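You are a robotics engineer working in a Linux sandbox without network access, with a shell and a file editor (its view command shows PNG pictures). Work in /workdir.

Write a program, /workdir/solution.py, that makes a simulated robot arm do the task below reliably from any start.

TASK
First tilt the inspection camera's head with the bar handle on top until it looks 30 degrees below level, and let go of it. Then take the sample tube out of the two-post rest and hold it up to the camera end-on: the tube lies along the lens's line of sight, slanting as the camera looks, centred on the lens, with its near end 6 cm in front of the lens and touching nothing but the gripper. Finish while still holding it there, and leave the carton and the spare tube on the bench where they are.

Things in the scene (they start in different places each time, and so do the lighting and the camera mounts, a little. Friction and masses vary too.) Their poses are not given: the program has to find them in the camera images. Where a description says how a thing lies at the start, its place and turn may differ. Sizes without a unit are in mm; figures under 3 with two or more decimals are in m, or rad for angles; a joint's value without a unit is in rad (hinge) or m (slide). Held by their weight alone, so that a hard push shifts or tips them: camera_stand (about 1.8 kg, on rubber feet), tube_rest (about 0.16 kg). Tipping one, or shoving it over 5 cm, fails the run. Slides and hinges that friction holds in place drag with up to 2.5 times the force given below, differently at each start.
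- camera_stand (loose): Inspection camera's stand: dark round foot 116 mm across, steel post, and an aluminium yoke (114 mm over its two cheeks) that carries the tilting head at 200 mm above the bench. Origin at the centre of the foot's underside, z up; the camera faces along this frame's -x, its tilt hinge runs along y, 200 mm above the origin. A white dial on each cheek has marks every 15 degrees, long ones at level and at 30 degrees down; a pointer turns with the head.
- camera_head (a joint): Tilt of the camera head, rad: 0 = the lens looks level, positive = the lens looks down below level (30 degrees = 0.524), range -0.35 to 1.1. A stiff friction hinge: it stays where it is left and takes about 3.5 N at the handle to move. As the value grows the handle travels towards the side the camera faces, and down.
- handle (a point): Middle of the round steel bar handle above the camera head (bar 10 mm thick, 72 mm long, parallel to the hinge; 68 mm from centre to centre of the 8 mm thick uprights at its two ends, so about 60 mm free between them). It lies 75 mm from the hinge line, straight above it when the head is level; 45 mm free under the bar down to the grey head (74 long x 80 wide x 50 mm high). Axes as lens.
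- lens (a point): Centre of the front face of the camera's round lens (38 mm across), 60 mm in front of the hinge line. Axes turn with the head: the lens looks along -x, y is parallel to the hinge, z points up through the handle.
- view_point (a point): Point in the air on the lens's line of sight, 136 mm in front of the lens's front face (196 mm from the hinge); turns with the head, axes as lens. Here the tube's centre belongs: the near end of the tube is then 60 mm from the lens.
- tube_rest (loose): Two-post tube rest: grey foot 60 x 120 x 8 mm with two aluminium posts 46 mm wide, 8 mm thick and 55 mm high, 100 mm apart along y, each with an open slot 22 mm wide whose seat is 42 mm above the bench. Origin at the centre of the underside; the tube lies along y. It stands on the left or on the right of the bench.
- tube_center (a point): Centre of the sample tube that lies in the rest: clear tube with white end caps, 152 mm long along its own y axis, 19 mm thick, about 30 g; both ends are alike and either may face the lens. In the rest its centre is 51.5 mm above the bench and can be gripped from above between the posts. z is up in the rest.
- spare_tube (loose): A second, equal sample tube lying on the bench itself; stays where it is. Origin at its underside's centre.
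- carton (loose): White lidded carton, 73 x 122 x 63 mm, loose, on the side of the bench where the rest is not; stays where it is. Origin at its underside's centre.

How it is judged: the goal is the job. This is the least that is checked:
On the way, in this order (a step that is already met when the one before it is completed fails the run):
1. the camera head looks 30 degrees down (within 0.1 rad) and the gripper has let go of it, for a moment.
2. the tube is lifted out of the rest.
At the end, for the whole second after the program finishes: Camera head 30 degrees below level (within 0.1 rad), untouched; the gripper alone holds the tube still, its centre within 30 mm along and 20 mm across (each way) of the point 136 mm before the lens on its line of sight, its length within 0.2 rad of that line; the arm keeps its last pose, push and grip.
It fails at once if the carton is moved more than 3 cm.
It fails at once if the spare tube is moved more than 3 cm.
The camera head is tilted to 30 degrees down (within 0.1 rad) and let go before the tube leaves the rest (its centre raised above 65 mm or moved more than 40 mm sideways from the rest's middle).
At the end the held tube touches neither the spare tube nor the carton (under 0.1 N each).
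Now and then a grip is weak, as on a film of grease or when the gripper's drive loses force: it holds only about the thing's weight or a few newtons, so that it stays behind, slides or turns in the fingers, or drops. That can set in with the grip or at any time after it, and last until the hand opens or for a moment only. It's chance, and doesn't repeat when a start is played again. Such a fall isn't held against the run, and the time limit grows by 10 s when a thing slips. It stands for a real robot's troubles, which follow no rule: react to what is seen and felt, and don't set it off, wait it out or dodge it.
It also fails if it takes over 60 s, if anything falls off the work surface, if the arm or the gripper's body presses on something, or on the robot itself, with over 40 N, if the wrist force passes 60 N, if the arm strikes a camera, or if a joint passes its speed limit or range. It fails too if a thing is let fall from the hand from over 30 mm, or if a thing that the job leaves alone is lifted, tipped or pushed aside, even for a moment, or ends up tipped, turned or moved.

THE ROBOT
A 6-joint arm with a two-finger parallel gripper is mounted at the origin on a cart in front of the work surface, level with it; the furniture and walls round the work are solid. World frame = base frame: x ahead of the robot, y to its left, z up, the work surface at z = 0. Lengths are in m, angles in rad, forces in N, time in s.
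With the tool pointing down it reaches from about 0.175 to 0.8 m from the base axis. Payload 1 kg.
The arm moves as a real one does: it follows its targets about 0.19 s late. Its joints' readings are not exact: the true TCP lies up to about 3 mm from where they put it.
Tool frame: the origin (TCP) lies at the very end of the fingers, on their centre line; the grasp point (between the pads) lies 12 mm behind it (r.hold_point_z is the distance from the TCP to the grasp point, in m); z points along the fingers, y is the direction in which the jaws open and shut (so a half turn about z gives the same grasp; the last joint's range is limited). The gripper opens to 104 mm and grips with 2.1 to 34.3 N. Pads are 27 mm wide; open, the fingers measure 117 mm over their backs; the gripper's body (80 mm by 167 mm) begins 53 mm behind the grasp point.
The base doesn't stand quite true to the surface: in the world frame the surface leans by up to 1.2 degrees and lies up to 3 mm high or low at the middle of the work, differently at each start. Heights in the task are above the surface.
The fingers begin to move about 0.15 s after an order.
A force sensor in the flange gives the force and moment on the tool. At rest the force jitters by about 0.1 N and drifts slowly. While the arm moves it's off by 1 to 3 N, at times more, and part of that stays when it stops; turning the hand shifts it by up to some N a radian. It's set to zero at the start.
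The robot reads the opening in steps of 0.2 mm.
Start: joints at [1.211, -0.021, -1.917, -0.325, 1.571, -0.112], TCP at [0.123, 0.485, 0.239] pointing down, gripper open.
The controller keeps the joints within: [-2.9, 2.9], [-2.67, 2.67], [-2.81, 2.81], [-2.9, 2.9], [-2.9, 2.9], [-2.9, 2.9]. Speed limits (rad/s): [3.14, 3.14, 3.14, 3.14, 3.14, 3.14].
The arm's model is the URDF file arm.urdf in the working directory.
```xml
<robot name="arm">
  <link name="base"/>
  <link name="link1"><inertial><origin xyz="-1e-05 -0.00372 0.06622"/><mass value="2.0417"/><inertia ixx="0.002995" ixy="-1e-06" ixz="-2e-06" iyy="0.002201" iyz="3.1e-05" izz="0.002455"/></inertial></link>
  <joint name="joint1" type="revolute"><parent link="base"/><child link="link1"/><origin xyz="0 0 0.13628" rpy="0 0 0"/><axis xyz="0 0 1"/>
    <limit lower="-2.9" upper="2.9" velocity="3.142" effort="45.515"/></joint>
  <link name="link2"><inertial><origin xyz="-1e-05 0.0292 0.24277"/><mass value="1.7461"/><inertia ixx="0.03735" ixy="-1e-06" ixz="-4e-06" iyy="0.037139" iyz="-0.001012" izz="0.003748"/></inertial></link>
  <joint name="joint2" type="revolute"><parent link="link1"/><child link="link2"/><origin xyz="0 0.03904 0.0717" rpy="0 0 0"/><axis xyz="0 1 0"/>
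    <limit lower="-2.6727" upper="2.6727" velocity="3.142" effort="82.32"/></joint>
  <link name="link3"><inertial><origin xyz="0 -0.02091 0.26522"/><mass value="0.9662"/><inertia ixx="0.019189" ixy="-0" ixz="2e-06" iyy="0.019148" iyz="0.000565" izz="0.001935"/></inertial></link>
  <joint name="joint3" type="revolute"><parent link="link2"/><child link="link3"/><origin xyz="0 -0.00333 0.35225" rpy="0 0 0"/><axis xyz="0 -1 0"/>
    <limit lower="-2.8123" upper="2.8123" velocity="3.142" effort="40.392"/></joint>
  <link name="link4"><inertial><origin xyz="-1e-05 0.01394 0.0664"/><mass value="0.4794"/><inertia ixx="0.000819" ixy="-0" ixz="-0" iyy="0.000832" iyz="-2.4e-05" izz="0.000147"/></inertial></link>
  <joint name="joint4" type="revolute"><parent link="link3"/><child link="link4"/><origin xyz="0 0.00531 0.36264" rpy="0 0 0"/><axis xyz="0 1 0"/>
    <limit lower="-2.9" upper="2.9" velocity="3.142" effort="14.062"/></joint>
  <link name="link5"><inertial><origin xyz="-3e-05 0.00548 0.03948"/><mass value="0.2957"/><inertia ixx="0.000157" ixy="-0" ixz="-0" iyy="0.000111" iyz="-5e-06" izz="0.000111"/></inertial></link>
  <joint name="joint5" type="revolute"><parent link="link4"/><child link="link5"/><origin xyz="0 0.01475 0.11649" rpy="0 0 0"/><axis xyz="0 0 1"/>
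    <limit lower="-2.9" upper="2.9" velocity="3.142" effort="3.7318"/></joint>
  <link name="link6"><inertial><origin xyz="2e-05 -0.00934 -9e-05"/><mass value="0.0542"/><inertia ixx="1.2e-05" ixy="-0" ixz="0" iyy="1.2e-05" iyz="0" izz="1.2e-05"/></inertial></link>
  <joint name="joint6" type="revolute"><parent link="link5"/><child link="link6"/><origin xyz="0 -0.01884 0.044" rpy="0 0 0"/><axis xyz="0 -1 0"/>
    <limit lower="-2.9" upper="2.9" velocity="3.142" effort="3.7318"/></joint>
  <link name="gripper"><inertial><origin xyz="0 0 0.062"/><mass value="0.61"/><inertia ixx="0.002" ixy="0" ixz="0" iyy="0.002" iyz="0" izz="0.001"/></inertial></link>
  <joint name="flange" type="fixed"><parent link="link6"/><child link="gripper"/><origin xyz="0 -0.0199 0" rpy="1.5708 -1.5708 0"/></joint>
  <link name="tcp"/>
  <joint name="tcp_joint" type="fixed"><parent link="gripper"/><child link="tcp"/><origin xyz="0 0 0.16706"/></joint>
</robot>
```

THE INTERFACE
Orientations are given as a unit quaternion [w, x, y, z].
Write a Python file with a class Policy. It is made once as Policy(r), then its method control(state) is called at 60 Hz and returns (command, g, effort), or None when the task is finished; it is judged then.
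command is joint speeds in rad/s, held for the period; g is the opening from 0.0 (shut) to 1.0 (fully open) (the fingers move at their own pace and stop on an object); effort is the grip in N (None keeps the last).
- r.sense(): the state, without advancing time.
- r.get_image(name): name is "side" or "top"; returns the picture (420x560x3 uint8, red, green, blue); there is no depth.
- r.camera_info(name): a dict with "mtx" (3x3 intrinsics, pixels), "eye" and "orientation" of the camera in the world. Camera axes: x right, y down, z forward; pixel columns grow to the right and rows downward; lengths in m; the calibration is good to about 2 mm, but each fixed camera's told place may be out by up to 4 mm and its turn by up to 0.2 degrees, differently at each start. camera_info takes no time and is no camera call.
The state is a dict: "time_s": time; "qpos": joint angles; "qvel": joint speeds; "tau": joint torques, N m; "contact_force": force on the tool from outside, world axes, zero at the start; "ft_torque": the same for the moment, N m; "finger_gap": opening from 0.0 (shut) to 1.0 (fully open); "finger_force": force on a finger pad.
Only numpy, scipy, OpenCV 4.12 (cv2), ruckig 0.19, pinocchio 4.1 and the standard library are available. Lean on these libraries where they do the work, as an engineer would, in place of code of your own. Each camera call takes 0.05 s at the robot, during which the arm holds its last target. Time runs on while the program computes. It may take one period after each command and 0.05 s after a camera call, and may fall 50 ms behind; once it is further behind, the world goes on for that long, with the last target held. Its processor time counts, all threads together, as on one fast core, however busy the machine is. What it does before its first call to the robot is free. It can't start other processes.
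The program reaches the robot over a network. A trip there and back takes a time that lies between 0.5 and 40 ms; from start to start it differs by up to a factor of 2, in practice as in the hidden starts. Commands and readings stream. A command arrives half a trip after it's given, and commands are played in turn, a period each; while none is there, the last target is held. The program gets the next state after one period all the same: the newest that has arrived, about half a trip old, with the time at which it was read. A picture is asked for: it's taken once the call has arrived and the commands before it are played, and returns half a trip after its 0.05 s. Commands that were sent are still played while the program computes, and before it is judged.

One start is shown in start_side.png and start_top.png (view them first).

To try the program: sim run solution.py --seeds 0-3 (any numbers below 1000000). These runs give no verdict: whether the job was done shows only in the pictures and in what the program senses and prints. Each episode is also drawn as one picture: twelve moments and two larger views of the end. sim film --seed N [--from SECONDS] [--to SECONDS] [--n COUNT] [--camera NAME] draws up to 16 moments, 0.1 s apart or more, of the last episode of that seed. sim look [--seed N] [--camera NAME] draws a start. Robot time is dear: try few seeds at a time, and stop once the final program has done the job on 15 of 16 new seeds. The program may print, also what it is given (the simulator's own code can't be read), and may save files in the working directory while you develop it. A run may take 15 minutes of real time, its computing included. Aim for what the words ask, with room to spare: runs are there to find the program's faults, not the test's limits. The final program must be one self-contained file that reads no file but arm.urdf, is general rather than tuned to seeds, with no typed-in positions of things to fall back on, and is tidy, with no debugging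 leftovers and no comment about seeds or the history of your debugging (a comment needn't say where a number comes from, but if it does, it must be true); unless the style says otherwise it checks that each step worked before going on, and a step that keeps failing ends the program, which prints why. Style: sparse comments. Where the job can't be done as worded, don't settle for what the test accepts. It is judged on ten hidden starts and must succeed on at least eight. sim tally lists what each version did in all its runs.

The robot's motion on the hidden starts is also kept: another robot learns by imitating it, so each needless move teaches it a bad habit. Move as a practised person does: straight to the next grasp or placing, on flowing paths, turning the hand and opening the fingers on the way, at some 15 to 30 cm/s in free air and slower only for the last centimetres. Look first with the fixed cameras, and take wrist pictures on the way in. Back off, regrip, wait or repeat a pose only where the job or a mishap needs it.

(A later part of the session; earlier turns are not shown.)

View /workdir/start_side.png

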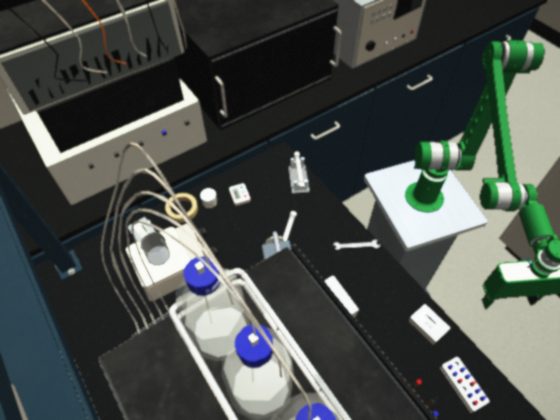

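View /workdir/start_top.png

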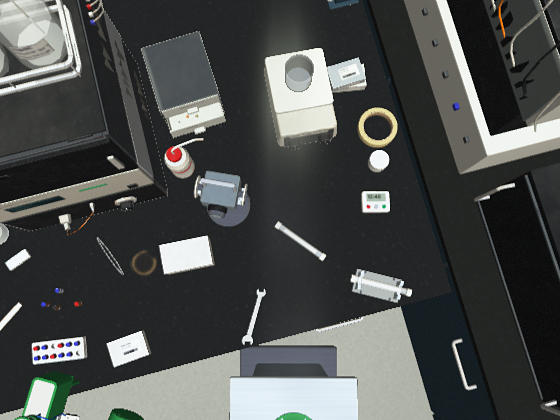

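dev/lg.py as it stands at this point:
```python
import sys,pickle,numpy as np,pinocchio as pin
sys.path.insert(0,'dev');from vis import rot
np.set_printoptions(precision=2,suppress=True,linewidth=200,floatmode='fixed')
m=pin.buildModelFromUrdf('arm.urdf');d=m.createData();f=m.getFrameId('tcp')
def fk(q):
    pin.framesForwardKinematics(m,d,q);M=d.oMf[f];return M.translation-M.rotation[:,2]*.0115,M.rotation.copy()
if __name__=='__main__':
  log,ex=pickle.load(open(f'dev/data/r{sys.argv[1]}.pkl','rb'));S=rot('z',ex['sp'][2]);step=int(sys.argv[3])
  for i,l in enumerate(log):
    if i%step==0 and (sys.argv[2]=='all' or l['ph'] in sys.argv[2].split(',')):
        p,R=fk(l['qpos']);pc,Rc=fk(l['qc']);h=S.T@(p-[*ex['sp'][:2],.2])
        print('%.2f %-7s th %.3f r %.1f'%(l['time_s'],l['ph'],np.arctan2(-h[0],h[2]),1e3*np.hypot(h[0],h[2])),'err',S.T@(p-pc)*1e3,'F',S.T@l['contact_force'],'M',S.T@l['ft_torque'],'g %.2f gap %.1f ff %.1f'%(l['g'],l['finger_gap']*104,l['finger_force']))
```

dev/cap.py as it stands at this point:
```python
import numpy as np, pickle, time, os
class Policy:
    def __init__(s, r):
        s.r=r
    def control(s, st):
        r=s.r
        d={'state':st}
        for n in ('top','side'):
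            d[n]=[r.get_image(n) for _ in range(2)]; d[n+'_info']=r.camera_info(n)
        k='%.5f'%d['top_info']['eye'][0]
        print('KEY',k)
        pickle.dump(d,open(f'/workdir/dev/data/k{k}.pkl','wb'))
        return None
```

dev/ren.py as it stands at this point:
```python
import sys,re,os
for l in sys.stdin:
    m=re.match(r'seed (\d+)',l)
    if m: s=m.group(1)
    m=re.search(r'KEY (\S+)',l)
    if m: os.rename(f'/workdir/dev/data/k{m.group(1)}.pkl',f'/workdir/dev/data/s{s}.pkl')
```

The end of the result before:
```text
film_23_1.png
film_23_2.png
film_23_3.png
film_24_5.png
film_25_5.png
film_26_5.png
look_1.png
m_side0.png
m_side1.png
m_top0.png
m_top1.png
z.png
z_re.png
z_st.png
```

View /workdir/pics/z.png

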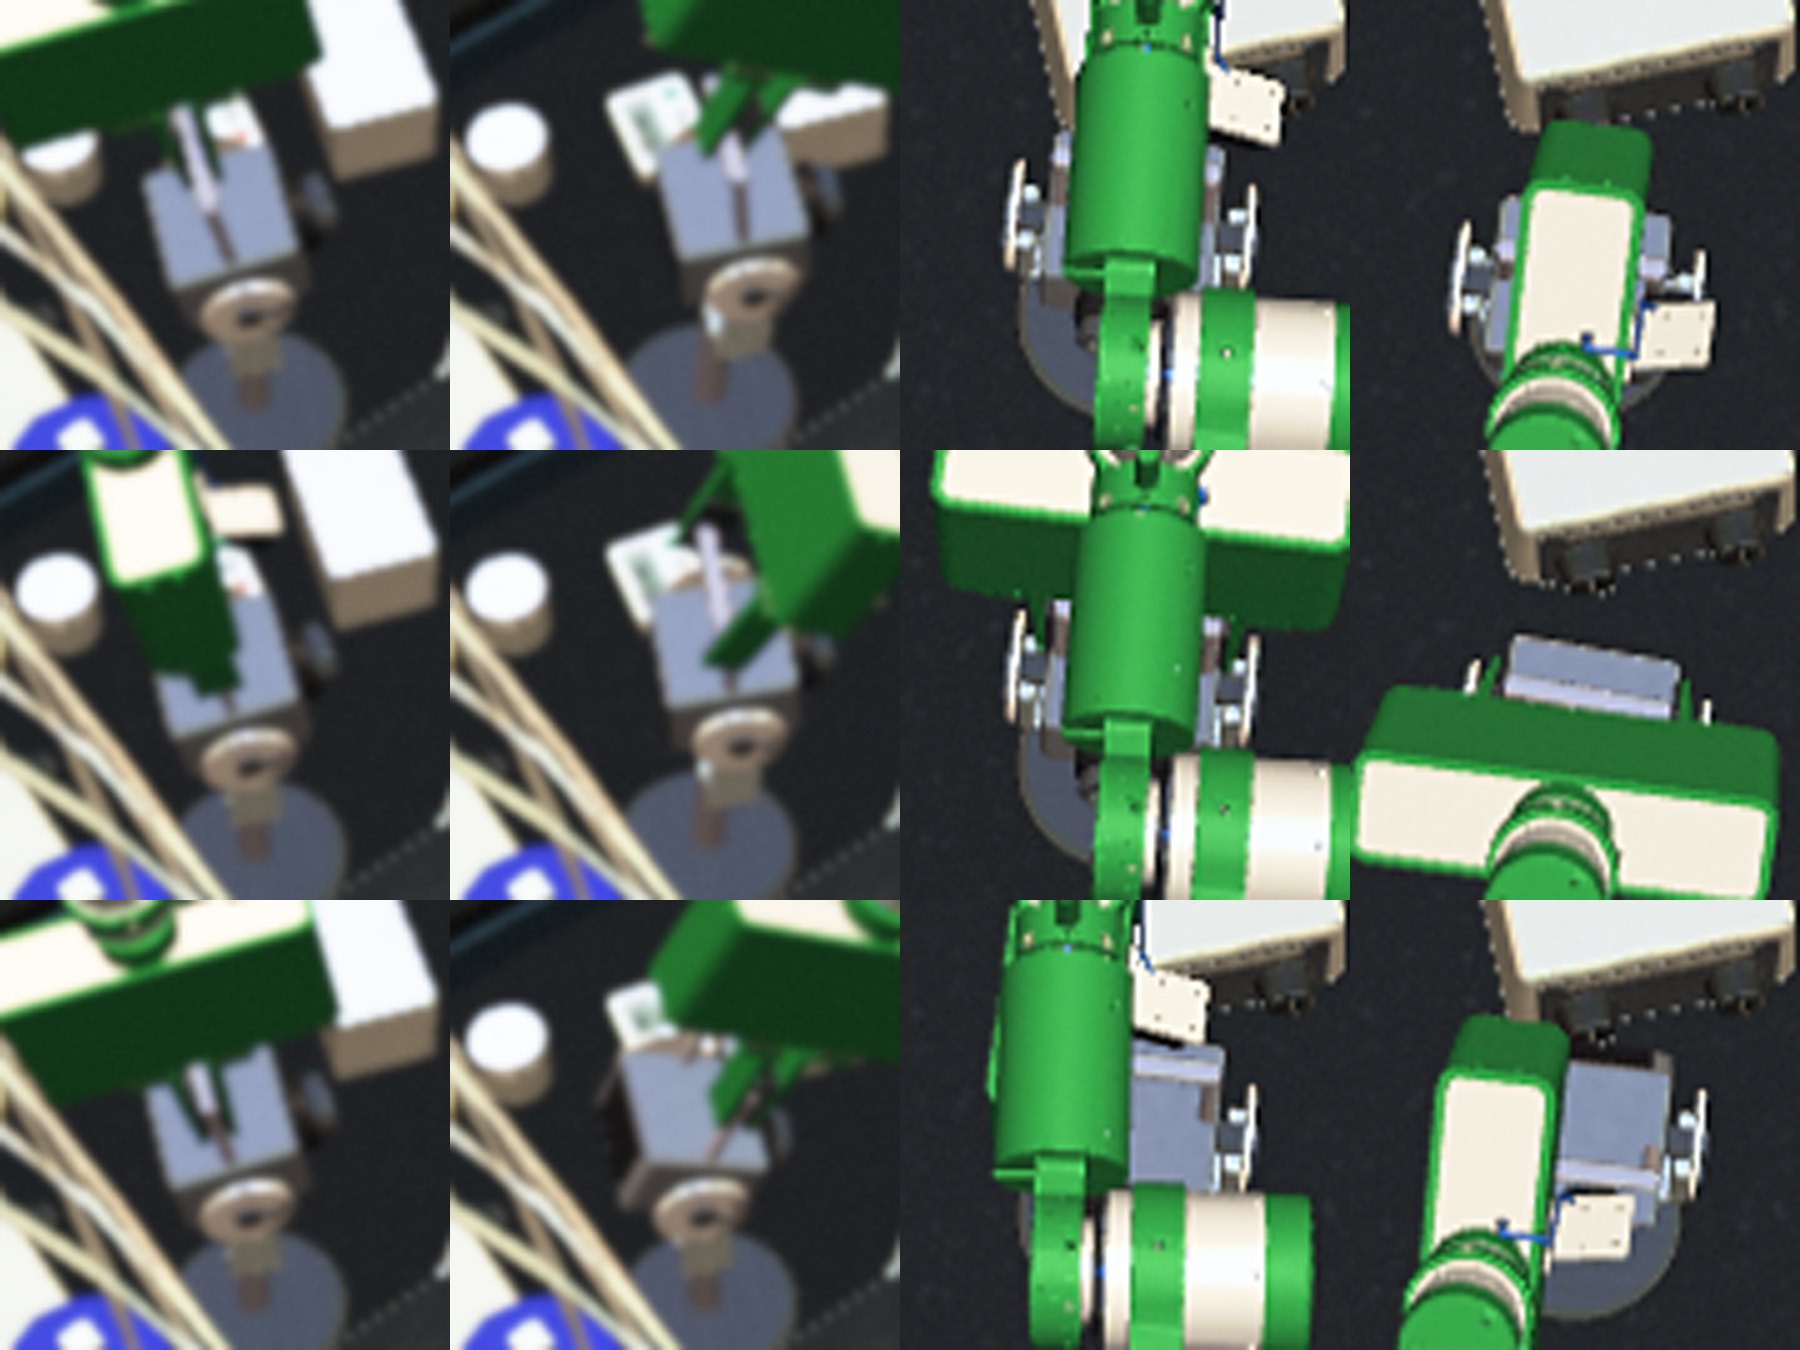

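```bash
cd /workdir; cat > dev/tr.py <<'E'
import sys;sys.path.insert(0,'dev')
from lg import *
np.set_printoptions(precision=1)
for s in ('r1','r2','r3','r5C'):
    log,ex=pickle.load(open(f'dev/data/{s}.pkl','rb'))
    t=np.array([l['time_s'] for l in log]);q=np.array([l['qpos'] for l in log]);qc=np.array([l['qc'] for l in log]);ph=[l['ph'] for l in log]
    for n in('settle','hold','open','settle2','end'):
        i=[k for k in range(len(ph)) if ph[k]==n]
        if i: print(s,n,(q[i[-1]]-qc[i[-1]])*1e3,'dir',np.sign(qc[i[0]]-qc[i[0]-25]))
    n=ph.index('close')
    print([ (d,round(np.std((q[d:n]-qc[:n-d])[:,0])*1e3,1)) for d in range(9,17)])
    if s=='r2':
        for i in range(20,n,12): print(i,(q[i]-qc[i-12])*1e3,(qc[i-12]-qc[i-13])*600)
E
python3 dev/tr.py
```

```text
r1 settle [-1.4 -1.5  0.1 -5.1 -1.8 -0.1] dir [-1.0  1.0 -1.0 -1.0 -1.0 -1.0]
r1 hold [-2.1 -1.7 -0.7 -4.1 -3.1 -0.0] dir [-1.0  1.0 -1.0 -1.0  1.0  1.0]
r1 open [-2.2 -1.8 -0.7 -6.2 -1.8  5.2] dir [0.0 0.0 0.0 0.0 0.0 0.0]
r1 settle2 [-2.1 -1.5  0.1 -5.1 -1.7 -0.0] dir [ 1.0  1.0 -1.0 -1.0 -1.0  1.0]
r1 end [-2.2 -1.5  0.1 -5.1 -2.0  0.1] dir [ 1.0  1.0  1.0 -1.0 -1.0  1.0]
[(9, np.float64(25.1)), (10, np.float64(19.1)), (11, np.float64(13.3)), (12, np.float64(7.7)), (13, np.float64(4.0)), (14, np.float64(6.9)), (15, np.float64(12.4)), (16, np.float64(18.3))]
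r2 settle [ 0.2 -0.1  3.8 -5.0 -1.6  0.0] dir [-1.0  1.0 -1.0 -1.0  1.0 -1.0]
r2 hold [-0.1 -2.0  4.6 -7.3 -2.4  3.2] dir [ 1.0  1.0 -1.0 -1.0 -1.0 -1.0]
r2 open [ 0.2  0.7  0.0 -3.9 -1.8  0.3] dir [0.0 0.0 0.0 0.0 0.0 0.0]
r2 settle2 [ 0.3 -0.1  3.8 -5.0 -1.6  0.0] dir [ 1.0  1.0 -1.0 -1.0 -1.0  1.0]
r2 end [ 0.3 -0.1  3.8 -5.0 -1.6  0.0] dir [ 1.0  1.0  1.0 -1.0 -1.0  1.0]
[(9, np.float64(33.3)), (10, np.float64(26.9)), (11, np.float64(20.5)), (12, np.float64(14.2)), (13, np.float64(8.1)), (14, np.float64(4.1)), (15, np.float64(7.3)), (16, np.float64(13.2))]
20 [ 1.1 -0.6  1.0 -0.8 -0.2 -0.5] [-0.3 -0.3 -0.2  0.1 -0.0 -0.3]
32 [ 3.3  1.3  4.8 -4.5 -0.7  1.6] [-1.9 -1.9 -1.1  0.9 -0.0 -1.9]
44 [ 8.3  7.7  8.3 -7.6 -0.9  8.9] [-4.6 -3.9 -1.8  2.1 -0.1 -4.6]
56 [ 18.2  15.1  11.1 -12.6  -0.8  18.9] [-7.8 -4.9 -1.4  3.4 -0.1 -7.8]
68 [ 30.9  17.4   8.2 -18.4  -0.6  31.7] [-10.7  -3.3   0.6   3.7  -0.2 -10.7]
80 [ 41.4   9.8  -3.2 -18.2  -0.4  42.7] [-11.6   0.4   3.2   2.4  -0.2 -11.6]
92 [ 42.7  -7.4 -13.1 -12.8  -0.6  44.7] [-9.8  4.0  5.4  0.8 -0.1 -9.8]
104 [ 30.5 -19.8 -20.5  -7.2  -4.1  35.7] [-6.8  5.7  6.1 -0.2 -0.0 -6.8]
116 [ 19.4 -24.8 -22.8  -2.7  -1.5  23.7] [-4.1  5.5  5.4 -0.7  0.0 -4.1]
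128 [  9.8 -23.8 -19.6  -0.6  -2.2  12.8] [-2.2  4.5  3.7 -1.3  0.0 -2.2]
140 [  3.1 -19.7 -13.0   1.6  -2.4   5.9] [-1.1  3.2  1.7 -1.8  0.0 -1.1]
152 [  0.2 -14.2  -4.7   2.7  -2.1   2.8] [-0.4  2.2  0.1 -2.1  0.0 -0.4]
164 [ 1.1 -8.5  5.4  2.8 -1.8  1.2] [-0.2  1.4 -0.8 -2.2  0.0 -0.2]
176 [ 4.2 -5.0  8.2  3.3 -1.7  0.4] [-0.0  0.9 -1.1 -2.0  0.0 -0.0]
188 [ 1.9 -3.0  8.0  2.1 -1.2  0.1] [-0.0  0.5 -0.9 -1.4  0.0 -0.0]
200 [ 0.6 -1.8  6.9 -0.2 -1.4  0.0] [-0.0  0.2 -0.5 -0.7  0.0 -0.0]
212 [ 0.3 -0.9  5.4 -2.7 -1.5  0.1] [-0.0  0.1 -0.1 -0.2  0.0 -0.0]
224 [ 0.2 -0.3  4.2 -4.6 -1.5  0.0] [0.0 0.0 0.0 0.0 0.0 0.0]
236 [ 0.2 -0.1  3.9 -5.0 -1.6  0.0] [0.0 0.0 0.0 0.0 0.0 0.0]
r3 settle [-0.1 -0.1  0.1 -5.1  1.7  0.2] dir [-1.0 -1.0 -1.0 -1.0 -1.0 -1.0]
r3 hold [ 0.0 -0.2  0.4 -5.3  2.0  0.7] dir [-1.0  1.0 -1.0 -1.0  1.0  1.0]
r3 open [-0.1 -0.1 -3.4 -3.2  1.7 -0.1] dir [0.0 0.0 0.0 0.0 0.0 0.0]
r3 settle2 [-0.0 -0.1  0.1 -5.1  1.9  0.2] dir [-1.0  1.0 -1.0 -1.0  1.0 -1.0]
r3 end [-0.1 -0.1  0.1 -5.1  1.9  0.2] dir [ 1.0  1.0  1.0 -1.0 -1.0  1.0]
[(9, np.float64(39.3)), (10, np.float64(31.9)), (11, np.float64(24.5)), (12, np.float64(17.2)), (13, np.float64(10.2)), (14, np.float64(5.2)), (15, np.float64(8.1)), (16, np.float64(14.8))]
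r5C settle [-2.1 -0.1  0.1 -5.1 -1.6 -0.0] dir [ 1.0 -1.0 -1.0 -1.0  1.0  1.0]
r5C hold [-2.3 -0.8  1.2 -6.2 -2.1  0.6] dir [ 1.0  1.0 -1.0 -1.0 -1.0 -1.0]
r5C open [-2.1  1.9 -4.8 -1.7 -2.1  4.2] dir [0.0 0.0 0.0 0.0 0.0 0.0]
[(9, np.float64(40.3)), (10, np.float64(32.6)), (11, np.float64(25.1)), (12, np.float64(17.6)), (13, np.float64(10.7)), (14, np.float64(6.4)), (15, np.float64(9.5)), (16, np.float64(16.2))]
```

```bash
cd /workdir; cat > solution.py <<'E'
"""Tilt the inspection camera 30 degrees down, then hold the sample tube end-on before its lens."""
from collections import deque

import cv2
import numpy as np
import pinocchio as pin
import ruckig
from scipy.interpolate import BSpline, CubicSpline
from scipy.spatial.transform import Rotation

cv2.setNumThreads(1)

DT = 1 / 60
UP = np.array([0.0, 0.0, 1.0])

START_JOINTS = np.array([1.211, -0.021, -1.917, -0.325, 1.571, -0.112])
JOINT_RANGE = np.array([2.9, 2.67, 2.81, 2.9, 2.9, 2.9]) - 0.04
FULL_OPENING = 0.104
ARM_LAG = 0.3
SPEED = 0.28
TURN_RADIUS = 0.17
BUMP_FORCE = 11.0
TRIES = 4

HINGE_Z = 0.200
GOAL_TILT = np.radians(30)
VIEW_DISTANCE = 0.196
BAR_WIDTH = 0.010
HANDLE_GRIP = np.array([0.0, -0.032, 0.058])
HANDLE_OPENING = 0.042
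HANDLE_EFFORT = 34.0
HANDLE_PLAY = 0.03

TUBE_HALF = 0.076
TUBE_RADIUS = 0.0095
REST_Z = 0.0515
TUBE_DEPTH = 0.003
TUBE_OPENING = 0.052
TUBE_EFFORT = 20.0

# Hand pointing down, with the jaws closing along x or along y.
JAWS_X = np.array([[0.0, 1, 0], [1, 0, 0], [0, 0, -1]])
JAWS_Y = np.diag([1.0, -1, -1])
HALF_TURN = np.diag([-1.0, -1, 1])


class Failure(Exception):
    pass


def rot(axis, angle):
    return pin.exp3(np.eye(3)["xyz".index(axis)] * angle)


def unit(v):
    return v / np.linalg.norm(v)


def turn_between(a, b):
    return np.linalg.norm(pin.log3(a.T @ b))


# ---------------------------------------------------------------- models

def box(centre, size):
    corners = np.array([[i, j, k] for i in (-1, 1) for j in (-1, 1) for k in (-1, 1)])
    return (np.array(centre) + corners * np.array(size) / 2) / 1000


def cylinder(centre, axis, radius, length, sides=16):
    angles = np.linspace(0, 2 * np.pi, sides, endpoint=False)
    pts = [[h, radius * np.cos(a), radius * np.sin(a)] for h in (-length / 2, length / 2) for a in angles]
    return (np.array(centre) + np.roll(pts, "xyz".index(axis), axis=1)) / 1000


# A model lists (colour patch, convex solid), lowest first, with sizes in mm. Patch 0 is the bench.
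FOOT = [(1, cylinder((0, 0, -192), "z", 57, 12, 32))]
YOKE = ([(2, box((0, y, -22), (24, 8, 60))) for y in (-49, 49)]
        + [(3, box((0, y, 5), (14, 12, 10))) for y in (-47, 47)]
        + [(4, cylinder((0, y, 0), "y", 25, 2.5)) for y in (-55, 55)])
HEAD = ([(5, box((0, 0, 0), (74, 80, 47))),
         (6, cylinder((-44, 0, 0), "x", 22, 14)),
         (7, cylinder((-55.5, 0, 0), "x", 19, 9)),
         (8, box((0, 0, 25), (70, 76, 0)))]
        + [(9, cylinder((0, y, 50), "z", 4, 50, 8)) for y in (-34, 34)]
        + [(10, cylinder((0, 0, 75), "y", 5, 72, 12)), (11, cylinder((0, 0, 77), "y", 3, 72, 8))])
STAND_GREYS = np.float32([40, 90, 190, 80, 190, 85, 45, 85, 160, 90, 110, 220])

REST = ([(1, box((0, 0, 4), (60, 120, 8)))]
        + [(2, box((0, y, 25), (46, 8, 34))) for y in (-50, 50)]
        + [(2, box((x, y, 48), (12, 8, 14))) for x in (-17, 17) for y in (-50, 50)]
        + [(3, box((x, y, 55), (12, 8, 0))) for x in (-17, 17) for y in (-50, 50)])
TUBE = ([(4, cylinder((0, 0, 0), "y", 8.5, 130, 12)), (5, cylinder((0, 0, 0), "y", 6, 124, 12))]
        + [(6, cylinder((0, y, 0), "y", 9.5, 13, 12)) for y in (-69.5, 69.5)])
TUBE_GREYS = np.float32([40, 180, 130, 235, 170, 240, 230])

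# Gripper body and the housing on its side, about the grasp point.
HAND = [box((0, 0, -98), (54, 172, 94)), box((-50, 0, -70), (56, 36, 44))]


def placed(model, position, turn):
    return [(patch, pts @ turn.T + position) for patch, pts in model]


def stand_model(pose):
    """The foot's shift from under the hinge takes up the bench's lean."""
    x, y, yaw, tilt, foot_dx, foot_dy = pose
    hinge, turn = np.array([x, y, HINGE_Z]), rot("z", yaw)
    return (placed(FOOT, hinge + [foot_dx, foot_dy, 0], turn) + placed(YOKE, hinge, turn)
            + placed(HEAD, hinge, turn @ rot("y", -tilt)))


def rest_model(pose):
    x, y, yaw, slide = pose
    turn = rot("z", yaw)
    return (placed(REST, np.array([x, y, 0]) - slide * turn[:, 1], turn)
            + placed(TUBE, np.array([x, y, REST_Z]), turn))


def lying_tube_model(pose):
    return placed(TUBE, np.array([pose[0], pose[1], TUBE_RADIUS]), rot("z", pose[2]))


class Kind:
    def __init__(self, model, greys, height, yaws, steps):
        self.model, self.greys, self.height, self.yaws = model, greys, height, yaws
        self.steps = np.array(steps)

    def pose(self, x, y, yaw):
        return np.r_[x, y, yaw, np.zeros(len(self.steps) - 3)]


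STAND = Kind(stand_model, STAND_GREYS, HINGE_Z, np.linspace(-1, 1, 11), [1e-3, 1e-3, 0.02, 0.02, 1e-3, 1e-3])
TUBE_IN_REST = Kind(rest_model, TUBE_GREYS, REST_Z, np.arange(16) * np.pi / 16, [1e-3, 1e-3, 0.015, 1e-3])
LYING_TUBE = Kind(lying_tube_model, TUBE_GREYS, TUBE_RADIUS, np.arange(24) * np.pi / 24, [1e-3, 1e-3, 0.015])
POOR_FIT = 0.5


def in_reach(place):
    return place[0] > 0.1 and 0.2 < np.hypot(*place[:2]) < 0.8


# ---------------------------------------------------------------- vision

class Picture:
    FINE = 4

    def __init__(self, image, info, arm_solids):
        self.rgb = image.astype(np.float32)
        self.grey = self.rgb.mean(axis=2)
        self.eye = np.array(info["eye"])
        self.matrix = np.array(info["mtx"]) @ Rotation.from_quat(np.roll(info["orientation"], -1)).as_matrix().T
        self.size = np.array(self.grey.shape[::-1])
        self.clear = self.draw([(1, solid) for solid in arm_solids], 0 * self.size, self.size, 1) == 0

    def project(self, pts):
        p = (pts - self.eye) @ self.matrix.T
        return p[..., :2] / p[..., 2:]

    def on_plane(self, pixel, z):
        ray = np.linalg.solve(self.matrix, [pixel[0], pixel[1], 1.0])
        return self.eye + ray * (z - self.eye[2]) / ray[2]

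    def window(self, model, margin):
        uv = self.project(np.vstack([pts for _, pts in model]))
        low = np.clip(np.floor(uv.min(axis=0)) - margin, 0, self.size - 2).astype(int)
        return low, np.clip(np.ceil(uv.max(axis=0)) + margin, low + 2, self.size).astype(int)

    def draw(self, model, low, high, fine):
        out = np.zeros((high - low)[::-1] * fine, np.uint8)
        for patch, pts in model:
            uv = (self.project(pts) - low + 0.5) * fine - 0.5
            cv2.fillConvexPoly(out, cv2.convexHull(np.rint(uv * 16).astype(np.int32)), patch, cv2.LINE_8, 4)
        return out

    def sample(self, image, pts):
        uv = self.project(pts).astype(np.float32).reshape(-1, pts.shape[-2], 2)
        return cv2.remap(image, uv, None, cv2.INTER_LINEAR).reshape(pts.shape[:-1])

    def candidates(self, kind, count):
        """Poses within reach at which a rough drawing of the thing matches best."""
        scene = np.sqrt(cv2.pyrDown(self.grey))
        middle = self.on_plane(self.size / 2, kind.height)
        best, best_yaw = np.zeros_like(scene), np.zeros_like(scene)
        for yaw in kind.yaws:
            model = kind.model(kind.pose(middle[0], middle[1], yaw))
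            low, high = self.window(model, 4)
            drawing = np.sqrt(cv2.pyrDown(kind.greys[self.draw(model, low, high, 1)]))
            score = cv2.matchTemplate(scene, drawing, cv2.TM_CCOEFF_NORMED)
            score = cv2.warpAffine(score, np.c_[np.eye(2), (self.size / 2 - low) / 2], scene.shape[::-1])
            best_yaw[score > best] = yaw
            best = np.maximum(best, score)
        rows, cols = np.nonzero((best == cv2.dilate(best, np.ones((7, 7)))) & (best > 0.4))
        poses = [kind.pose(*self.on_plane((2 * cols[k], 2 * rows[k]), kind.height)[:2], best_yaw[rows[k], cols[k]])
                 for k in np.argsort(-best[rows, cols])]
        return [pose for pose in poses if in_reach(pose)][:count]

    def fit(self, kind, pose, rounds=10, blur=0.8):
        """Fit the drawn model to the pixels, solving for each patch's colour. Returns pose and misfit."""
        pose = np.array(pose, float)
        low, high = self.window(kind.model(pose), 6)
        (w, h), n, count = high - low, self.FINE, len(kind.greys)
        part = np.s_[low[1]:high[1], low[0]:high[0]]
        seen = cv2.GaussianBlur(self.rgb[part], (0, 0), blur).reshape(-1, 3)
        weight = clear = self.clear[part].ravel().astype(np.float32)
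        cell = (np.arange(h * n)[:, None] // n * w + np.arange(w * n) // n) * count
        palette = np.zeros((256, 1, 3), np.uint8)

        def render(p):
            fine = cv2.applyColorMap(self.draw(kind.model(p), low, high, n), palette)
            small = cv2.resize(fine, (w, h), interpolation=cv2.INTER_AREA).astype(np.float32)
            return cv2.GaussianBlur(small, (0, 0), blur).ravel()

        for _ in range(rounds):
            cover = np.bincount((cell + self.draw(kind.model(pose), low, high, n)).ravel(), minlength=w * h * count)
            cover = cv2.GaussianBlur(cover.reshape(h, w, count).astype(np.float32) / n**2, (0, 0), blur)
            cover = cover.reshape(-1, count)
            for _ in range(2):
                weighted = cover.T * weight
                colours = np.linalg.solve(weighted @ cover + 0.05 * np.eye(count),
                                          weighted @ seen + 0.05 * kind.greys[:, None]).clip(0, 255)
                error = seen - cover @ colours
                weight = clear / (1 + (error**2).mean(axis=1) / 20**2)
            palette[:count, 0] = np.rint(colours)
            jac = np.array([render(pose + d) - render(pose - d) for d in np.diag(kind.steps)]) / 2
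            weighted = jac * np.repeat(weight, 3)
            step = np.linalg.solve(weighted @ jac.T + 200 * np.eye(len(pose)), weighted @ error.ravel())
            pose += kind.steps * step.clip(-4, 4)
            if np.abs(step).max() < 0.1:
                break
        near = (cover[:, 0] < 0.98) & (clear > 0)
        if near.sum() < 100:
            return pose, np.inf
        unexplained = np.abs(error[near]).mean() / (np.abs(seen[near] - seen[near].mean(axis=0)).mean() + 1)
        return pose, unexplained + 0.5 * (1 - np.corrcoef(colours.mean(axis=1), kind.greys)[0, 1])

    def best_fit(self, kind, poses):
        """The best fit from any of the starting poses, or None if it is a poor one."""
        if not poses:
            return None
        start, _ = min((self.fit(kind, pose, rounds=3) for pose in poses), key=lambda fit: fit[1])
        pose, misfit = self.fit(kind, start)
        return pose if misfit < POOR_FIT else None

    def new_white(self, before):
        """Per pixel: 1 where something white has appeared, -1 where it is dark, 0 where there is no telling."""
        now, then = self.rgb.min(axis=2), before.rgb.min(axis=2)
        white = np.clip((now - 120) / 40, -1, 1)
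        changed = np.clip((now - then - 15) / 40, 0, 1)
        changed[~before.clear] = 0
        return (np.where(white > 0, white * changed, white) * self.clear).astype(np.float32)


def tube_points(centres, axes, across):
    """Points spread over tubes' outlines as seen from a camera."""
    along = np.linspace(-TUBE_HALF + 0.002, TUBE_HALF - 0.002, 38)[:, None]
    line = centres[..., None, :] + along * axes[..., None, :]
    return np.concatenate([line + side * across for side in (-0.0055, 0, 0.0055)], axis=-2)


def tube_in_hand(now, before, grasp, hand):
    """How the held tube has slid and turned, and how far to the side the top camera sees it."""
    slides, turns, shifts = np.linspace(-0.05, 0.05, 41), np.linspace(-0.9, 0.9, 37), np.linspace(-0.012, 0.012, 13)
    axes = np.cos(turns)[:, None] * hand[:, 0] - np.sin(turns)[:, None] * hand[:, 2]
    centres = (grasp + slides[:, None, None] * axes).astype(np.float32)
    scores = {}
    for name, picture in now.items():
        evidence = picture.new_white(before[name])
        across = unit(np.cross(picture.eye - grasp, hand[:, 0]))
        uv = picture.project(tube_points(centres, axes, across)).astype(np.float32)
        uv = uv.reshape(-1, uv.shape[-2], 2)
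        step = (picture.project(grasp + 0.01 * across) - picture.project(grasp)).astype(np.float32) / 0.01
        scores[name] = np.stack([cv2.remap(evidence, uv + np.float32(s) * step, None, cv2.INTER_LINEAR).sum(axis=1)
                                 for s in shifts], axis=1).reshape(len(slides), len(turns), -1)
    total = scores["top"].max(axis=2) - 60 * np.abs(slides)[:, None] - 14 * np.abs(turns)
    # The side view is often partly blocked, so it only has a say in the turn.
    side = scores["side"].max(axis=(0, 2))
    if side.max() > 15:
        total += side
    i, j = np.unravel_index(total.argmax(), total.shape)
    if scores["top"][i, j].max() < 12:
        return None
    weights = np.exp(scores["top"][i, j] - scores["top"][i, j].max())
    across = unit(np.cross(now["top"].eye - grasp, hand[:, 0]))
    return slides[i], turns[j], weights @ shifts / weights.sum() / (across @ hand[:, 1])


def fallen_tube(now, before, spare):
    """Pose of a tube that has newly appeared on the bench, or None."""
    evidence = now.new_white(before)
    rows, cols = np.nonzero(cv2.blur(evidence, (3, 3)) > 0.7)
    places = np.array([now.on_plane(uv, TUBE_RADIUS) for uv in zip(cols, rows)]).reshape(-1, 3)
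    places = [place for place in places if in_reach(place)]
    if not places:
        return None
    places = np.array(places[::len(places) // 400 + 1])
    best, pose = 60, None
    for yaw in np.arange(60) * np.pi / 60:
        across, axis = rot("z", yaw).T[:2]
        pts = tube_points(places, axis, across)
        flanks = np.concatenate([pts[:, 38:76] + side * across for side in (-0.016, 0.016)], axis=1)
        score = now.sample(evidence, pts).sum(axis=1) - now.sample(evidence, flanks).clip(0).sum(axis=1)
        if spare is not None and abs(np.sin(yaw - spare[2])) < 0.3:
            score[np.linalg.norm(places[:, :2] - spare[:2], axis=1) < 0.016] = 0
        if score.max() > best:
            best, pose = score.max(), np.r_[places[score.argmax(), :2], yaw]
    if pose is None:
        return None
    refined, misfit = now.fit(LYING_TUBE, pose)
    return refined if misfit < POOR_FIT and np.linalg.norm(refined[:2] - pose[:2]) < 0.01 else pose


# ---------------------------------------------------------------- arm

class Arm:
    """Kinematics of the grasp point."""

    def __init__(self, hold_point_z):
        self.model = pin.buildModelFromUrdf("arm.urdf")
        self.data = self.model.createData()
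        self.tcp = self.model.getFrameId("tcp")
        self.hold = hold_point_z

    def pose(self, q):
        pin.framesForwardKinematics(self.model, self.data, q)
        frame = self.data.oMf[self.tcp]
        return frame.translation - self.hold * frame.rotation[:, 2], frame.rotation.copy()

    def joints(self, position, turn, q):
        tip, q = position + self.hold * turn[:, 2], q.copy()
        for _ in range(30):
            jac = pin.computeFrameJacobian(self.model, self.data, q, self.tcp, pin.LOCAL_WORLD_ALIGNED)
            frame = pin.updateFramePlacement(self.model, self.data, self.tcp)
            error = np.r_[tip - frame.translation, pin.log3(turn @ frame.rotation.T)]
            if np.abs(error).max() < 1e-6:
                return q if np.all(np.abs(q) < JOINT_RANGE) else None
            q += np.clip(jac.T @ np.linalg.solve(jac @ jac.T + 1e-6 * np.eye(6), error), -0.3, 0.3)
        return None

    def solids(self, q, gap):
        """Convex solids that together cover the arm in a picture."""
        position, turn = self.pose(q)
        fingers = [box((0, side * (500 * gap + 5), -22), (30, 12, 70)) for side in (-1, 1)]
        ball = np.vstack([cylinder((0, 0, 0), axis, 52, 40, 8) for axis in "xyz"])
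        spots = [np.zeros(3)] + [self.data.oMi[k].translation.copy() for k in range(2, 7)] + [position - 0.14 * turn[:, 2]]
        sizes = [1.7, 1.7, 1.5, 1.5, 0.8, 0.8, 0.7]
        balls = [spot + size * ball for spot, size in zip(spots, sizes)]
        return [s @ turn.T + position for s in HAND + fingers] + [np.vstack(pair) for pair in zip(balls, balls[1:])]


def smoothstep(u):
    u = np.clip(u, 0, 1)
    return u * u * (3 - 2 * u)


def flowing_path(points, start_turn, end_turn, straight=(0.0, 0.0), samples=50):
    """Poses along a spline. The hand turns between the straight stretches at the two ends."""
    degree = min(3, len(points) - 1)
    knots = np.r_[[0] * degree, np.linspace(0, 1, len(points) - degree + 1), [1] * degree]
    dense = BSpline(knots, np.array(points), degree)(np.linspace(0, 1, 400))
    length = np.r_[0, np.cumsum(np.linalg.norm(np.diff(dense, axis=0), axis=1) + 1e-9)]
    at = np.linspace(0, length[-1], samples)
    positions = np.stack([np.interp(at, length, column) for column in dense.T], axis=1)
    share = smoothstep((at - straight[0]) / (length[-1] - sum(straight)))
    twist = pin.log3(start_turn.T @ end_turn)
    return [(p, start_turn @ pin.exp3(twist * u)) for p, u in zip(positions, share)]


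def time_law(length, speed):
    wish, trajectory = ruckig.InputParameter(1), ruckig.Trajectory(1)
    wish.current_position, wish.target_position = [0.0], [length]
    wish.max_velocity, wish.max_acceleration, wish.max_jerk = [speed], [0.6], [3.0]
    ruckig.Ruckig(1).calculate(wish, trajectory)
    ticks = np.arange(1, np.ceil(trajectory.duration / DT) + 1) * DT
    return [trajectory.at_time(min(t, trajectory.duration))[0][0] for t in ticks]


# ---------------------------------------------------------------- the job

class Policy:
    def __init__(self, r):
        self.r = r
        self.arm = Arm(r.hold_point_z)
        self.q = START_JOINTS.copy()
        self.trail = deque(maxlen=45)
        self.opening, self.effort = FULL_OPENING, HANDLE_EFFORT
        self.state = None
        self.force_zero = np.zeros(3)
        self.first = {}
        self.stand = self.rest = None
        # Add to a place seen by the top camera to get the place the arm must go to.
        self.offset = np.zeros(3)
        self.steps = self.job()

    def control(self, state):
        self.state = state
        self.force_zero += (state["contact_force"] - self.force_zero) * DT / 0.8
        before = self.q
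        try:
            next(self.steps)
        except StopIteration:
            return None
        except Failure as failure:
            print(f"Stopped: {failure}")
            return None
        self.trail.append(self.q)
        return (self.q - before) / DT, self.opening / FULL_OPENING, self.effort

    def job(self):
        self.first = {name: self.look(name) for name in ("top", "side")}
        top = self.first["top"]
        self.stand = top.best_fit(STAND, top.candidates(STAND, 3))
        self.rest = top.best_fit(TUBE_IN_REST, top.candidates(TUBE_IN_REST, 3))
        if self.stand is None or self.rest is None:
            raise Failure("the camera stand or the tube in its rest can't be seen")
        yield from self.tilt_head()
        tube, leave = (np.r_[self.rest[:2], REST_Z], self.rest[2]), 0.06
        for _ in range(TRIES):
            if (yield from self.pick(*tube, leave)) and (yield from self.present()):
                print("Done: the tube is held before the lens")
                return
            tube, leave = (yield from self.find_tube_again()), 0.0
        raise Failure("the tube can't be kept in the grip")

    # ------------------------------------------------------------ senses

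    @property
    def gap(self):
        return self.state["finger_gap"] * FULL_OPENING

    def look(self, name):
        solids = self.arm.solids(self.state["qpos"], self.gap)
        return Picture(self.r.get_image(name), self.r.camera_info(name), solids)

    def bumped(self):
        return np.linalg.norm(self.state["contact_force"] - self.force_zero) > BUMP_FORCE

    def grips(self, width, slack):
        return abs(self.gap - width) < slack and self.state["finger_force"] > 0.5 * self.effort

    def grips_tube(self):
        return self.grips(2 * TUBE_RADIUS, 0.003)

    def tube_gone(self):
        return self.gap < 2 * TUBE_RADIUS - 0.004

    def head_frame(self, tilt):
        return np.r_[self.stand[:2], HINGE_Z] + self.offset, rot("z", self.stand[2]) @ rot("y", -tilt)

    # ------------------------------------------------------------ motion

    def wait(self, seconds, until=lambda: False):
        for _ in range(round(seconds / DT)):
            if until():
                return True
            yield
        return until()

    def follow(self, poses, speed=SPEED, stop=lambda: False):
        """Run through the poses. Returns False if stop() or a bump ended the move early."""
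        joints = [self.q]
        for pose in poses[1:]:
            joints.append(self.arm.joints(*pose, joints[-1]))
            if joints[-1] is None:
                raise Failure("a pose is out of the arm's reach")
        legs = [np.hypot(np.linalg.norm(b[0] - a[0]), TURN_RADIUS * turn_between(a[1], b[1])) + 1e-7
                for a, b in zip(poses, poses[1:])]
        legs = np.maximum(legs, np.abs(np.diff(joints, axis=0)).max(axis=1) * speed / 2.0)
        length = np.r_[0, np.cumsum(legs)]
        spline = CubicSpline(length, joints)
        self.trail.clear()
        self.trail.append(self.q)
        at = 0.0
        for goal in time_law(length[-1], speed):
            if self.bumped():
                yield from self.back_off()
                return False
            if stop():
                for step in np.linspace(pace if at else 0.0, 0, 12):
                    at = min(at + step, length[-1])
                    self.q = spline(at)
                    yield
                return False
            pace, at = goal - at, goal
            self.q = spline(at)
            yield
        return True

    def back_off(self):
        for self.q in list(self.trail)[::-1]:
            yield
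        yield from self.wait(ARM_LAG)

    def shift(self, position, turn, speed=SPEED, stop=lambda: False):
        here, now = self.arm.pose(self.q)
        return (yield from self.follow(flowing_path([here, position], now, turn, samples=12), speed, stop))

    def stand_clearance(self, poses, with_tube):
        """Least distance from the hand to an upright cylinder round the stand."""
        grid = np.mgrid[-1:1:3j, -1:1:7j, -1:1:3j].reshape(3, -1).T
        pts = [solid.mean(axis=0) + grid * np.ptp(solid, axis=0) / 2 for solid in HAND]
        pts += [box((0, 0, 0), (152 if with_tube else 27, 64, 24))]
        world = np.array([np.vstack(pts) @ turn.T + p for p, turn in poses]) - self.head_frame(0)[0]
        return np.maximum(np.hypot(world[..., 0], world[..., 1]) - 0.065, world[..., 2] - 0.08).min(axis=1)

    def travel(self, position, turn, leave, enter, with_tube=False, stop=lambda: False):
        """Leave and enter along the given offsets, and bow out between them if the stand is in the way."""
        here, now = self.arm.pose(self.q)
        a, b = here + leave, position + enter
        away = unit(((a + b) / 2 - self.head_frame(0)[0]) * [1, 1, 0])
        out, into = np.linalg.norm(leave), np.linalg.norm(enter)
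        head = [here, here + 0.55 * leave, a] if out else [here]
        best, best_room = None, -np.inf
        for bow in np.arange(8) * 0.025:
            points = head + [(a + b) / 2 + bow * away, b, position + 0.55 * enter, position]
            poses = flowing_path(points, now, turn, (0.4 * out, 0.4 * into))
            room = self.stand_clearance(poses, with_tube)
            # Near its ends a path can't be roomier than the ends themselves.
            from_ends = [np.linalg.norm([p - poses[k][0] for p, _ in poses], axis=1) for k in (0, -1)]
            wanted = np.minimum(0.03, np.minimum(*[room[k] - 0.008 + 0.3 * d for k, d in zip((0, -1), from_ends)]))
            if (room - wanted).min() > best_room:
                best, best_room = poses, (room - wanted).min()
            if best_room >= 0:
                break
        return (yield from self.follow(best, stop=stop))

    def release(self, opening):
        held = self.gap
        self.opening = opening
        if not (yield from self.wait(1.5, lambda: self.gap > min(held + 0.004, opening - 0.002))):
            raise Failure("the fingers don't open")

    # ------------------------------------------------------------ the head

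    def handle_pose(self, tilt):
        """The jaws take the bar together with one upright, which gives them leverage on the hinge.

        Pushing on the round bar alone would rock the stand when the hinge is stiff.
        """
        hinge, head = self.head_frame(tilt)
        return hinge + head @ HANDLE_GRIP, head @ JAWS_X

    def close_on_handle(self):
        """Close gently; the gap at which one finger touches first tells how far off centre the hand is."""
        hand = self.arm.pose(self.q)[1]
        moments, error = deque(maxlen=8), None
        self.effort = HANDLE_EFFORT
        for _ in range(round(1.6 / DT)):
            self.opening = max(0.0, self.opening - 0.07 * DT)
            moment = self.state["ft_torque"] @ hand[:, 0]
            if error is None and len(moments) == moments.maxlen and abs(moment - np.median(moments)) > 0.12:
                error = -np.sign(moment - np.median(moments)) * np.clip((self.gap - BAR_WIDTH) / 2, 0, 0.012)
                self.offset -= error * hand[:, 1] * [1, 1, 0]
            moments.append(moment)
            if self.grips(BAR_WIDTH, 0.003):
                self.opening = 0.0
                return True
            yield
        return False

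    def turn_head(self, start, end):
        """Swing the hand about the hinge, easing onto the arc from wherever it is."""
        off_arc = self.arm.pose(self.q)[0] - self.handle_pose(start)[0]
        poses = []
        for u in np.linspace(0, 1, 30):
            position, turn = self.handle_pose(start + u * (end - start))
            poses.append((position + off_arc * (1 - smoothstep(4 * u)), turn))
        done = yield from self.follow(poses, 0.12, lambda: not self.grips(BAR_WIDTH, 0.004))
        yield from self.wait(ARM_LAG)
        return done and self.grips(BAR_WIDTH, 0.004)

    def see_head(self, *tilts):
        """Update the stand's pose from a new picture, trying each of the likely tilts."""
        pose = self.look("top").best_fit(STAND, [np.r_[self.stand[:3], tilt, self.stand[4:]] for tilt in tilts])
        if pose is not None:
            self.stand = pose
        return pose is not None

    def tilt_head(self):
        self.opening = HANDLE_OPENING
        leave = np.zeros(3)
        for _ in range(TRIES):
            position, turn = self.handle_pose(self.stand[3])
            arrived = yield from self.travel(position, turn, leave, -0.085 * turn[:, 2])
            if arrived and (yield from self.work_handle()):
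                yield from self.release(TUBE_OPENING)
                return
            yield from self.release(HANDLE_OPENING)
            position, turn = self.arm.pose(self.q)
            clear = position - 0.06 * turn[:, 2]
            yield from self.travel(clear + [-0.12, 0, 0], turn, clear - position, np.zeros(3))
            yield from self.wait(ARM_LAG)
            if not self.see_head(-0.2, 0.05, 0.3, 0.55):
                raise Failure("the camera's head can't be seen")
        raise Failure("the camera's head doesn't reach its tilt")

    def work_handle(self):
        """With the fingers round the handle, grip and tilt until the picture shows the goal."""
        at = self.stand[3]
        for _ in range(TRIES):
            if not self.grips(BAR_WIDTH, 0.003) and not (yield from self.close_on_handle()):
                firm = False
            else:
                missing = GOAL_TILT - self.stand[3]
                goal = at + missing + (HANDLE_PLAY * np.sign(missing) if at == self.stand[3] else 0.0)
                firm = yield from self.turn_head(at, goal)
                at = goal
            if not self.see_head(*([GOAL_TILT] if firm else np.linspace(self.stand[3], GOAL_TILT, 4))):
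                return False
            if abs(self.stand[3] - GOAL_TILT) < 0.04:
                return True
            if not firm or abs(at - self.stand[3]) > 0.15:
                yield from self.release(HANDLE_OPENING)
                at = self.stand[3]
                yield from self.shift(*self.handle_pose(at))
        return False

    # ------------------------------------------------------------ the tube

    def pick(self, centre, yaw, leave):
        now = self.arm.pose(self.q)[1]
        final = self.head_frame(GOAL_TILT)[1] @ JAWS_Y
        on_bench = centre[2] < REST_Z / 2
        frame = rot("z", yaw)
        # Far out, the hand leans back about the tube so that its body stays on the near side.
        reach = np.linalg.norm(centre[:2])
        lean = 0.0 if on_bench else 0.45 * np.clip((reach - 0.52) / 0.1, 0, 1) * (frame[:2, 0] @ centre[:2]) / reach
        turn = frame @ rot("y", -lean) @ JAWS_X
        turn = min(turn, turn @ HALF_TURN, key=lambda t: 1.2 * turn_between(now, t) + turn_between(t, final)
                   + 10 * (t[:, 0] @ unit(centre * [1, 1, 0]) < -0.85))
        position = centre + self.offset + (0.012 * UP if on_bench else TUBE_DEPTH * turn[:, 2])
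        self.opening = 0.04 if on_bench else TUBE_OPENING
        if not (yield from self.travel(position, turn, -leave * now[:, 2], -0.1 * turn[:, 2])):
            return False
        if on_bench:
            yield from self.touch_down(position, turn)
        self.effort = TUBE_EFFORT
        for _ in range(round(1.2 / DT)):
            self.opening = max(0.0, self.opening - 0.1 * DT)
            if self.grips_tube():
                self.opening = 0.0
                return True
            yield
        return False

    def touch_down(self, position, turn):
        """Feel for the bench, whose height is only roughly known, and stop just above it."""
        yield from self.wait(ARM_LAG)
        zero = self.state["contact_force"][2]
        yield from self.shift(position - 0.022 * UP, turn, 0.02, lambda: self.state["contact_force"][2] - zero > 3)
        yield from self.shift(self.arm.pose(self.state["qpos"])[0] + 0.002 * UP, turn)

    def present(self):
        """Carry the tube to the lens and correct the hand's pose until the pictures agree."""
        hinge, head = self.head_frame(self.stand[3])
        turn = head @ JAWS_Y
        position = hinge - VIEW_DISTANCE * head[:, 0] + TUBE_DEPTH * turn[:, 2]
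        lift = (0.135 - self.arm.pose(self.q)[0][2]) * UP
        if not (yield from self.travel(position, turn, lift, -0.035 * turn[:, 2], True, self.tube_gone)):
            return False
        for _ in range(TRIES):
            if (yield from self.wait(ARM_LAG, self.tube_gone)):
                return False
            now = {name: self.look(name) for name in ("top", "side")}
            grasp, hand = self.arm.pose(self.q)
            held = tube_in_hand(now, self.first, grasp - TUBE_DEPTH * hand[:, 2] - self.offset, hand)
            stand, _ = now["top"].fit(STAND, self.stand)
            yield
            if self.tube_gone():
                return False
            if abs(stand[3] - GOAL_TILT) > 0.08:
                raise Failure("the camera's head is no longer at its tilt")
            if not self.grips_tube():
                break
            if held is None:
                print("The held tube can't be made out in the picture; going by the grip alone")
                return True
            slide, twist, aside = held
            turn = head @ JAWS_Y @ rot("y", -twist)
            position = hinge - (VIEW_DISTANCE + slide) * head[:, 0] + TUBE_DEPTH * turn[:, 2] - aside * turn[:, 1]
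            miss = head.T @ (position - grasp)
            if abs(miss[0]) < 0.009 and np.hypot(miss[1], miss[2]) < 0.005 and turn_between(hand, turn) < 0.08:
                return True
            if abs(twist) > 0.35:
                break
            if not (yield from self.shift(position, turn, 0.1, self.tube_gone)):
                return False
        return False

    def find_tube_again(self):
        """After a slip: put down what is still held, and look for the tube in the rest and on the bench."""
        if not self.tube_gone() and self.arm.pose(self.q)[0][2] > REST_Z + 0.02:
            yield from self.put_back()
        yield from self.release(TUBE_OPENING)
        spare = self.first["top"].best_fit(LYING_TUBE, self.first["top"].candidates(LYING_TUBE, 3))
        for swing in (0.0, 0.7, -1.4):
            position, turn = self.arm.pose(self.q)
            if swing:
                side = rot("z", swing * (1 if position[1] < 0 else -1) if swing > 0 else -1.4 * np.sign(position[1]))
                goal = side @ (0.36 * unit(position * [1, 1, 0])) + 0.2 * UP
                yield from self.travel(goal, side @ turn, max(0.14 - position[2], 0) * UP, np.zeros(3))
            yield from self.wait(0.6)
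            top = self.look("top")
            fallen = fallen_tube(top, self.first["top"], spare)
            if fallen is not None:
                return np.r_[fallen[:2], TUBE_RADIUS], fallen[2]
            pose, misfit = top.fit(TUBE_IN_REST, self.rest)
            if misfit < 0.35:
                self.rest = pose
                return np.r_[pose[:2], REST_Z], pose[2]
        raise Failure("the tube can't be found again")

    def put_back(self):
        yield
E
cat > dev/wrap.py <<'E'

import pickle, time, os
np.set_printoptions(precision=4, suppress=True, linewidth=160)
_P = Policy
def _trace(fn):
    def f(*a, **k):
        t=time.process_time(); r = fn(*a, **k); print('   ', fn.__name__, r, '%.3fs'%(time.process_time()-t)); return r
    return f
tube_in_hand = _trace(tube_in_hand); fallen_tube = _trace(fallen_tube)
_fit = Picture.fit
def _f(self, kind, pose, rounds=10):
    r = _fit(self, kind, pose, rounds)
    if rounds == 10: print('    fit', r[0], round(float(r[1]), 3))
    return r
Picture.fit = _f
class Policy(_P):
    def __init__(s, r):
        s.log=[]; s.extra={'pics':[]}; s.ph=''; super().__init__(r)
    def look(s, name):
        p = super().look(name); s.extra['pics'].append((name, s.ph, p.rgb.astype(np.uint8), s.r.camera_info(name), s.state['qpos'], s.gap, s.q, s.offset.copy())); return p
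    def control(s, st):
        st = s.inject_state(st)
        out = super().control(st)
        s.log.append(dict(st, qc=s.q.copy(), ph=s.ph, g=s.opening/.104))
        if out is None:
            s.extra['sp']=s.stand; s.extra['rp']=s.rest
            print('    offset', s.offset*1e3, 'q', s.q.round(2), 't', round(st['time_s'],2))
            k='%.5f'%s.r.camera_info('top')['eye'][0]; print('KEY',k)
            pickle.dump((s.log,s.extra),open(f'/workdir/dev/data/k{k}.pkl','wb'))
            return None
        return s.inject(out)
    def inject(s, out): return out
    def inject_state(s, st): return st
def _ph(n):
    fn=getattr(_P,n)
    def g(s,*a,**k):
        old=s.ph; s.ph=n; t=s.state['time_s']; r=yield from fn(s,*a,**k); print('  %.2f-%.2f %s -> %s gap %.1f ff %.1f'%(t,s.state['time_s'],n,r,s.gap*1e3,s.state['finger_force'])); s.ph=old; return r
    setattr(Policy,n,g)
for n in 'close_on_handle turn_head pick present find_tube_again put_back back_off touch_down'.split():
    if hasattr(_P,n): _ph(n)
E
cat > dev/t3.py <<'E'
import sys,pickle,time;sys.path.insert(0,'.')
from solution import *
np.set_printoptions(precision=3,suppress=True,linewidth=150)
A=Arm(.0115)
for s in range(16):
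    d=pickle.load(open(f'dev/data/s{s}.pkl','rb'));t=time.process_time();P=Picture(d['top'][0],d['top_info'],A.solids(START_JOINTS,.1))
    print(s,[[round(float(P.fit(k,c,3)[1]),2) for c in P.candidates(k,3)] for k in (STAND,TUBE_IN_REST,LYING_TUBE)],P.best_fit(STAND,P.candidates(STAND,3)),round(time.process_time()-t,2))
E
OMP_NUM_THREADS=1 python3 dev/t3.py
```

```text
0 [[0.33, 0.47, 0.73], [0.22, 1.01, 0.86], [0.17, 0.54, 0.71]] [ 0.643 -0.057 -0.296  0.12   0.003  0.002] 0.31
1 [[0.22, 0.48, 0.73], [0.23, 0.91, 0.83], [0.15, 0.57, 0.73]] [ 0.635  0.087  0.266 -0.067 -0.     0.   ] 0.29
2 [[0.17, 0.49, 0.69], [0.19, 0.97, 0.91], [0.16, 0.58, 0.6]] [ 0.619  0.04  -0.247  0.058  0.003  0.004] 0.28
3 [[0.25, 0.49, 0.69], [0.28, 0.92, 0.78], [0.15, 0.54, 0.61]] [ 0.654 -0.049  0.051 -0.106  0.008  0.   ] 0.31
4 [[0.15, 0.51, 0.74], [0.23, 0.99, 0.96], [0.12, 0.55, 0.7]] [ 0.611 -0.036 -0.254  0.046 -0.001 -0.001] 0.28
5 [[0.25, 0.5, 0.65], [0.22, 0.93, 0.8], [0.11, 0.56, 0.61]] [ 0.642  0.004 -0.136 -0.137  0.002  0.003] 0.29
6 [[0.36, 0.48, 0.62], [0.59, 0.89, 0.74], [0.15, 0.54, 0.67]] [ 0.622  0.01  -0.069  0.173 -0.001  0.   ] 0.3
7 [[0.19, 0.5, 0.66], [0.43, 0.97, 0.63], [0.11, 0.59, 0.68]] [ 0.634  0.081 -0.166 -0.035  0.003  0.003] 0.27
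8 [[0.4, 0.48, 0.64], [0.71, 0.98, 0.84], [0.18, 0.57, 0.6]] [ 0.649  0.085  0.171  0.138  0.001 -0.   ] 0.3
9 [[0.39, 0.49, 0.66], [0.44, 0.87, 0.89], [0.12, 0.55, 0.7]] [ 0.622  0.025  0.163  0.076 -0.001 -0.001] 0.3
10 [[0.19, 0.51, 0.69], [0.42, 0.97, 0.78], [0.21, 0.55, 0.61]] [ 0.611  0.024 -0.212  0.01  -0.     0.001] 0.26
11 [[0.26, 0.48, 0.8], [0.32, 0.95, 0.8], [0.18, 0.59, 0.69]] [ 0.593  0.072 -0.284 -0.104  0.006  0.   ] 0.31
12 [[0.19, 0.48, 0.68], [0.34, 0.98, 0.71], [0.13, 0.54, 0.7]] [ 0.665  0.106 -0.196 -0.018  0.005 -0.002] 0.28
13 [[0.45, 0.28, 0.68], [0.32, 0.92, 0.74], [0.14, 0.56, 0.75]] [ 0.664 -0.029 -0.142 -0.137  0.002  0.001] 0.3
14 [[0.17, 0.51, 0.67], [0.26, 0.94, 0.76], [0.14, 0.57, 0.61]] [ 0.655 -0.001  0.219  0.081  0.003 -0.002] 0.29
15 [[0.23, 0.52, 0.66], [0.25, 0.97, 0.78], [0.12, 0.54, 0.61]] [ 0.618  0.16  -0.278  0.043  0.002  0.003] 0.29
```

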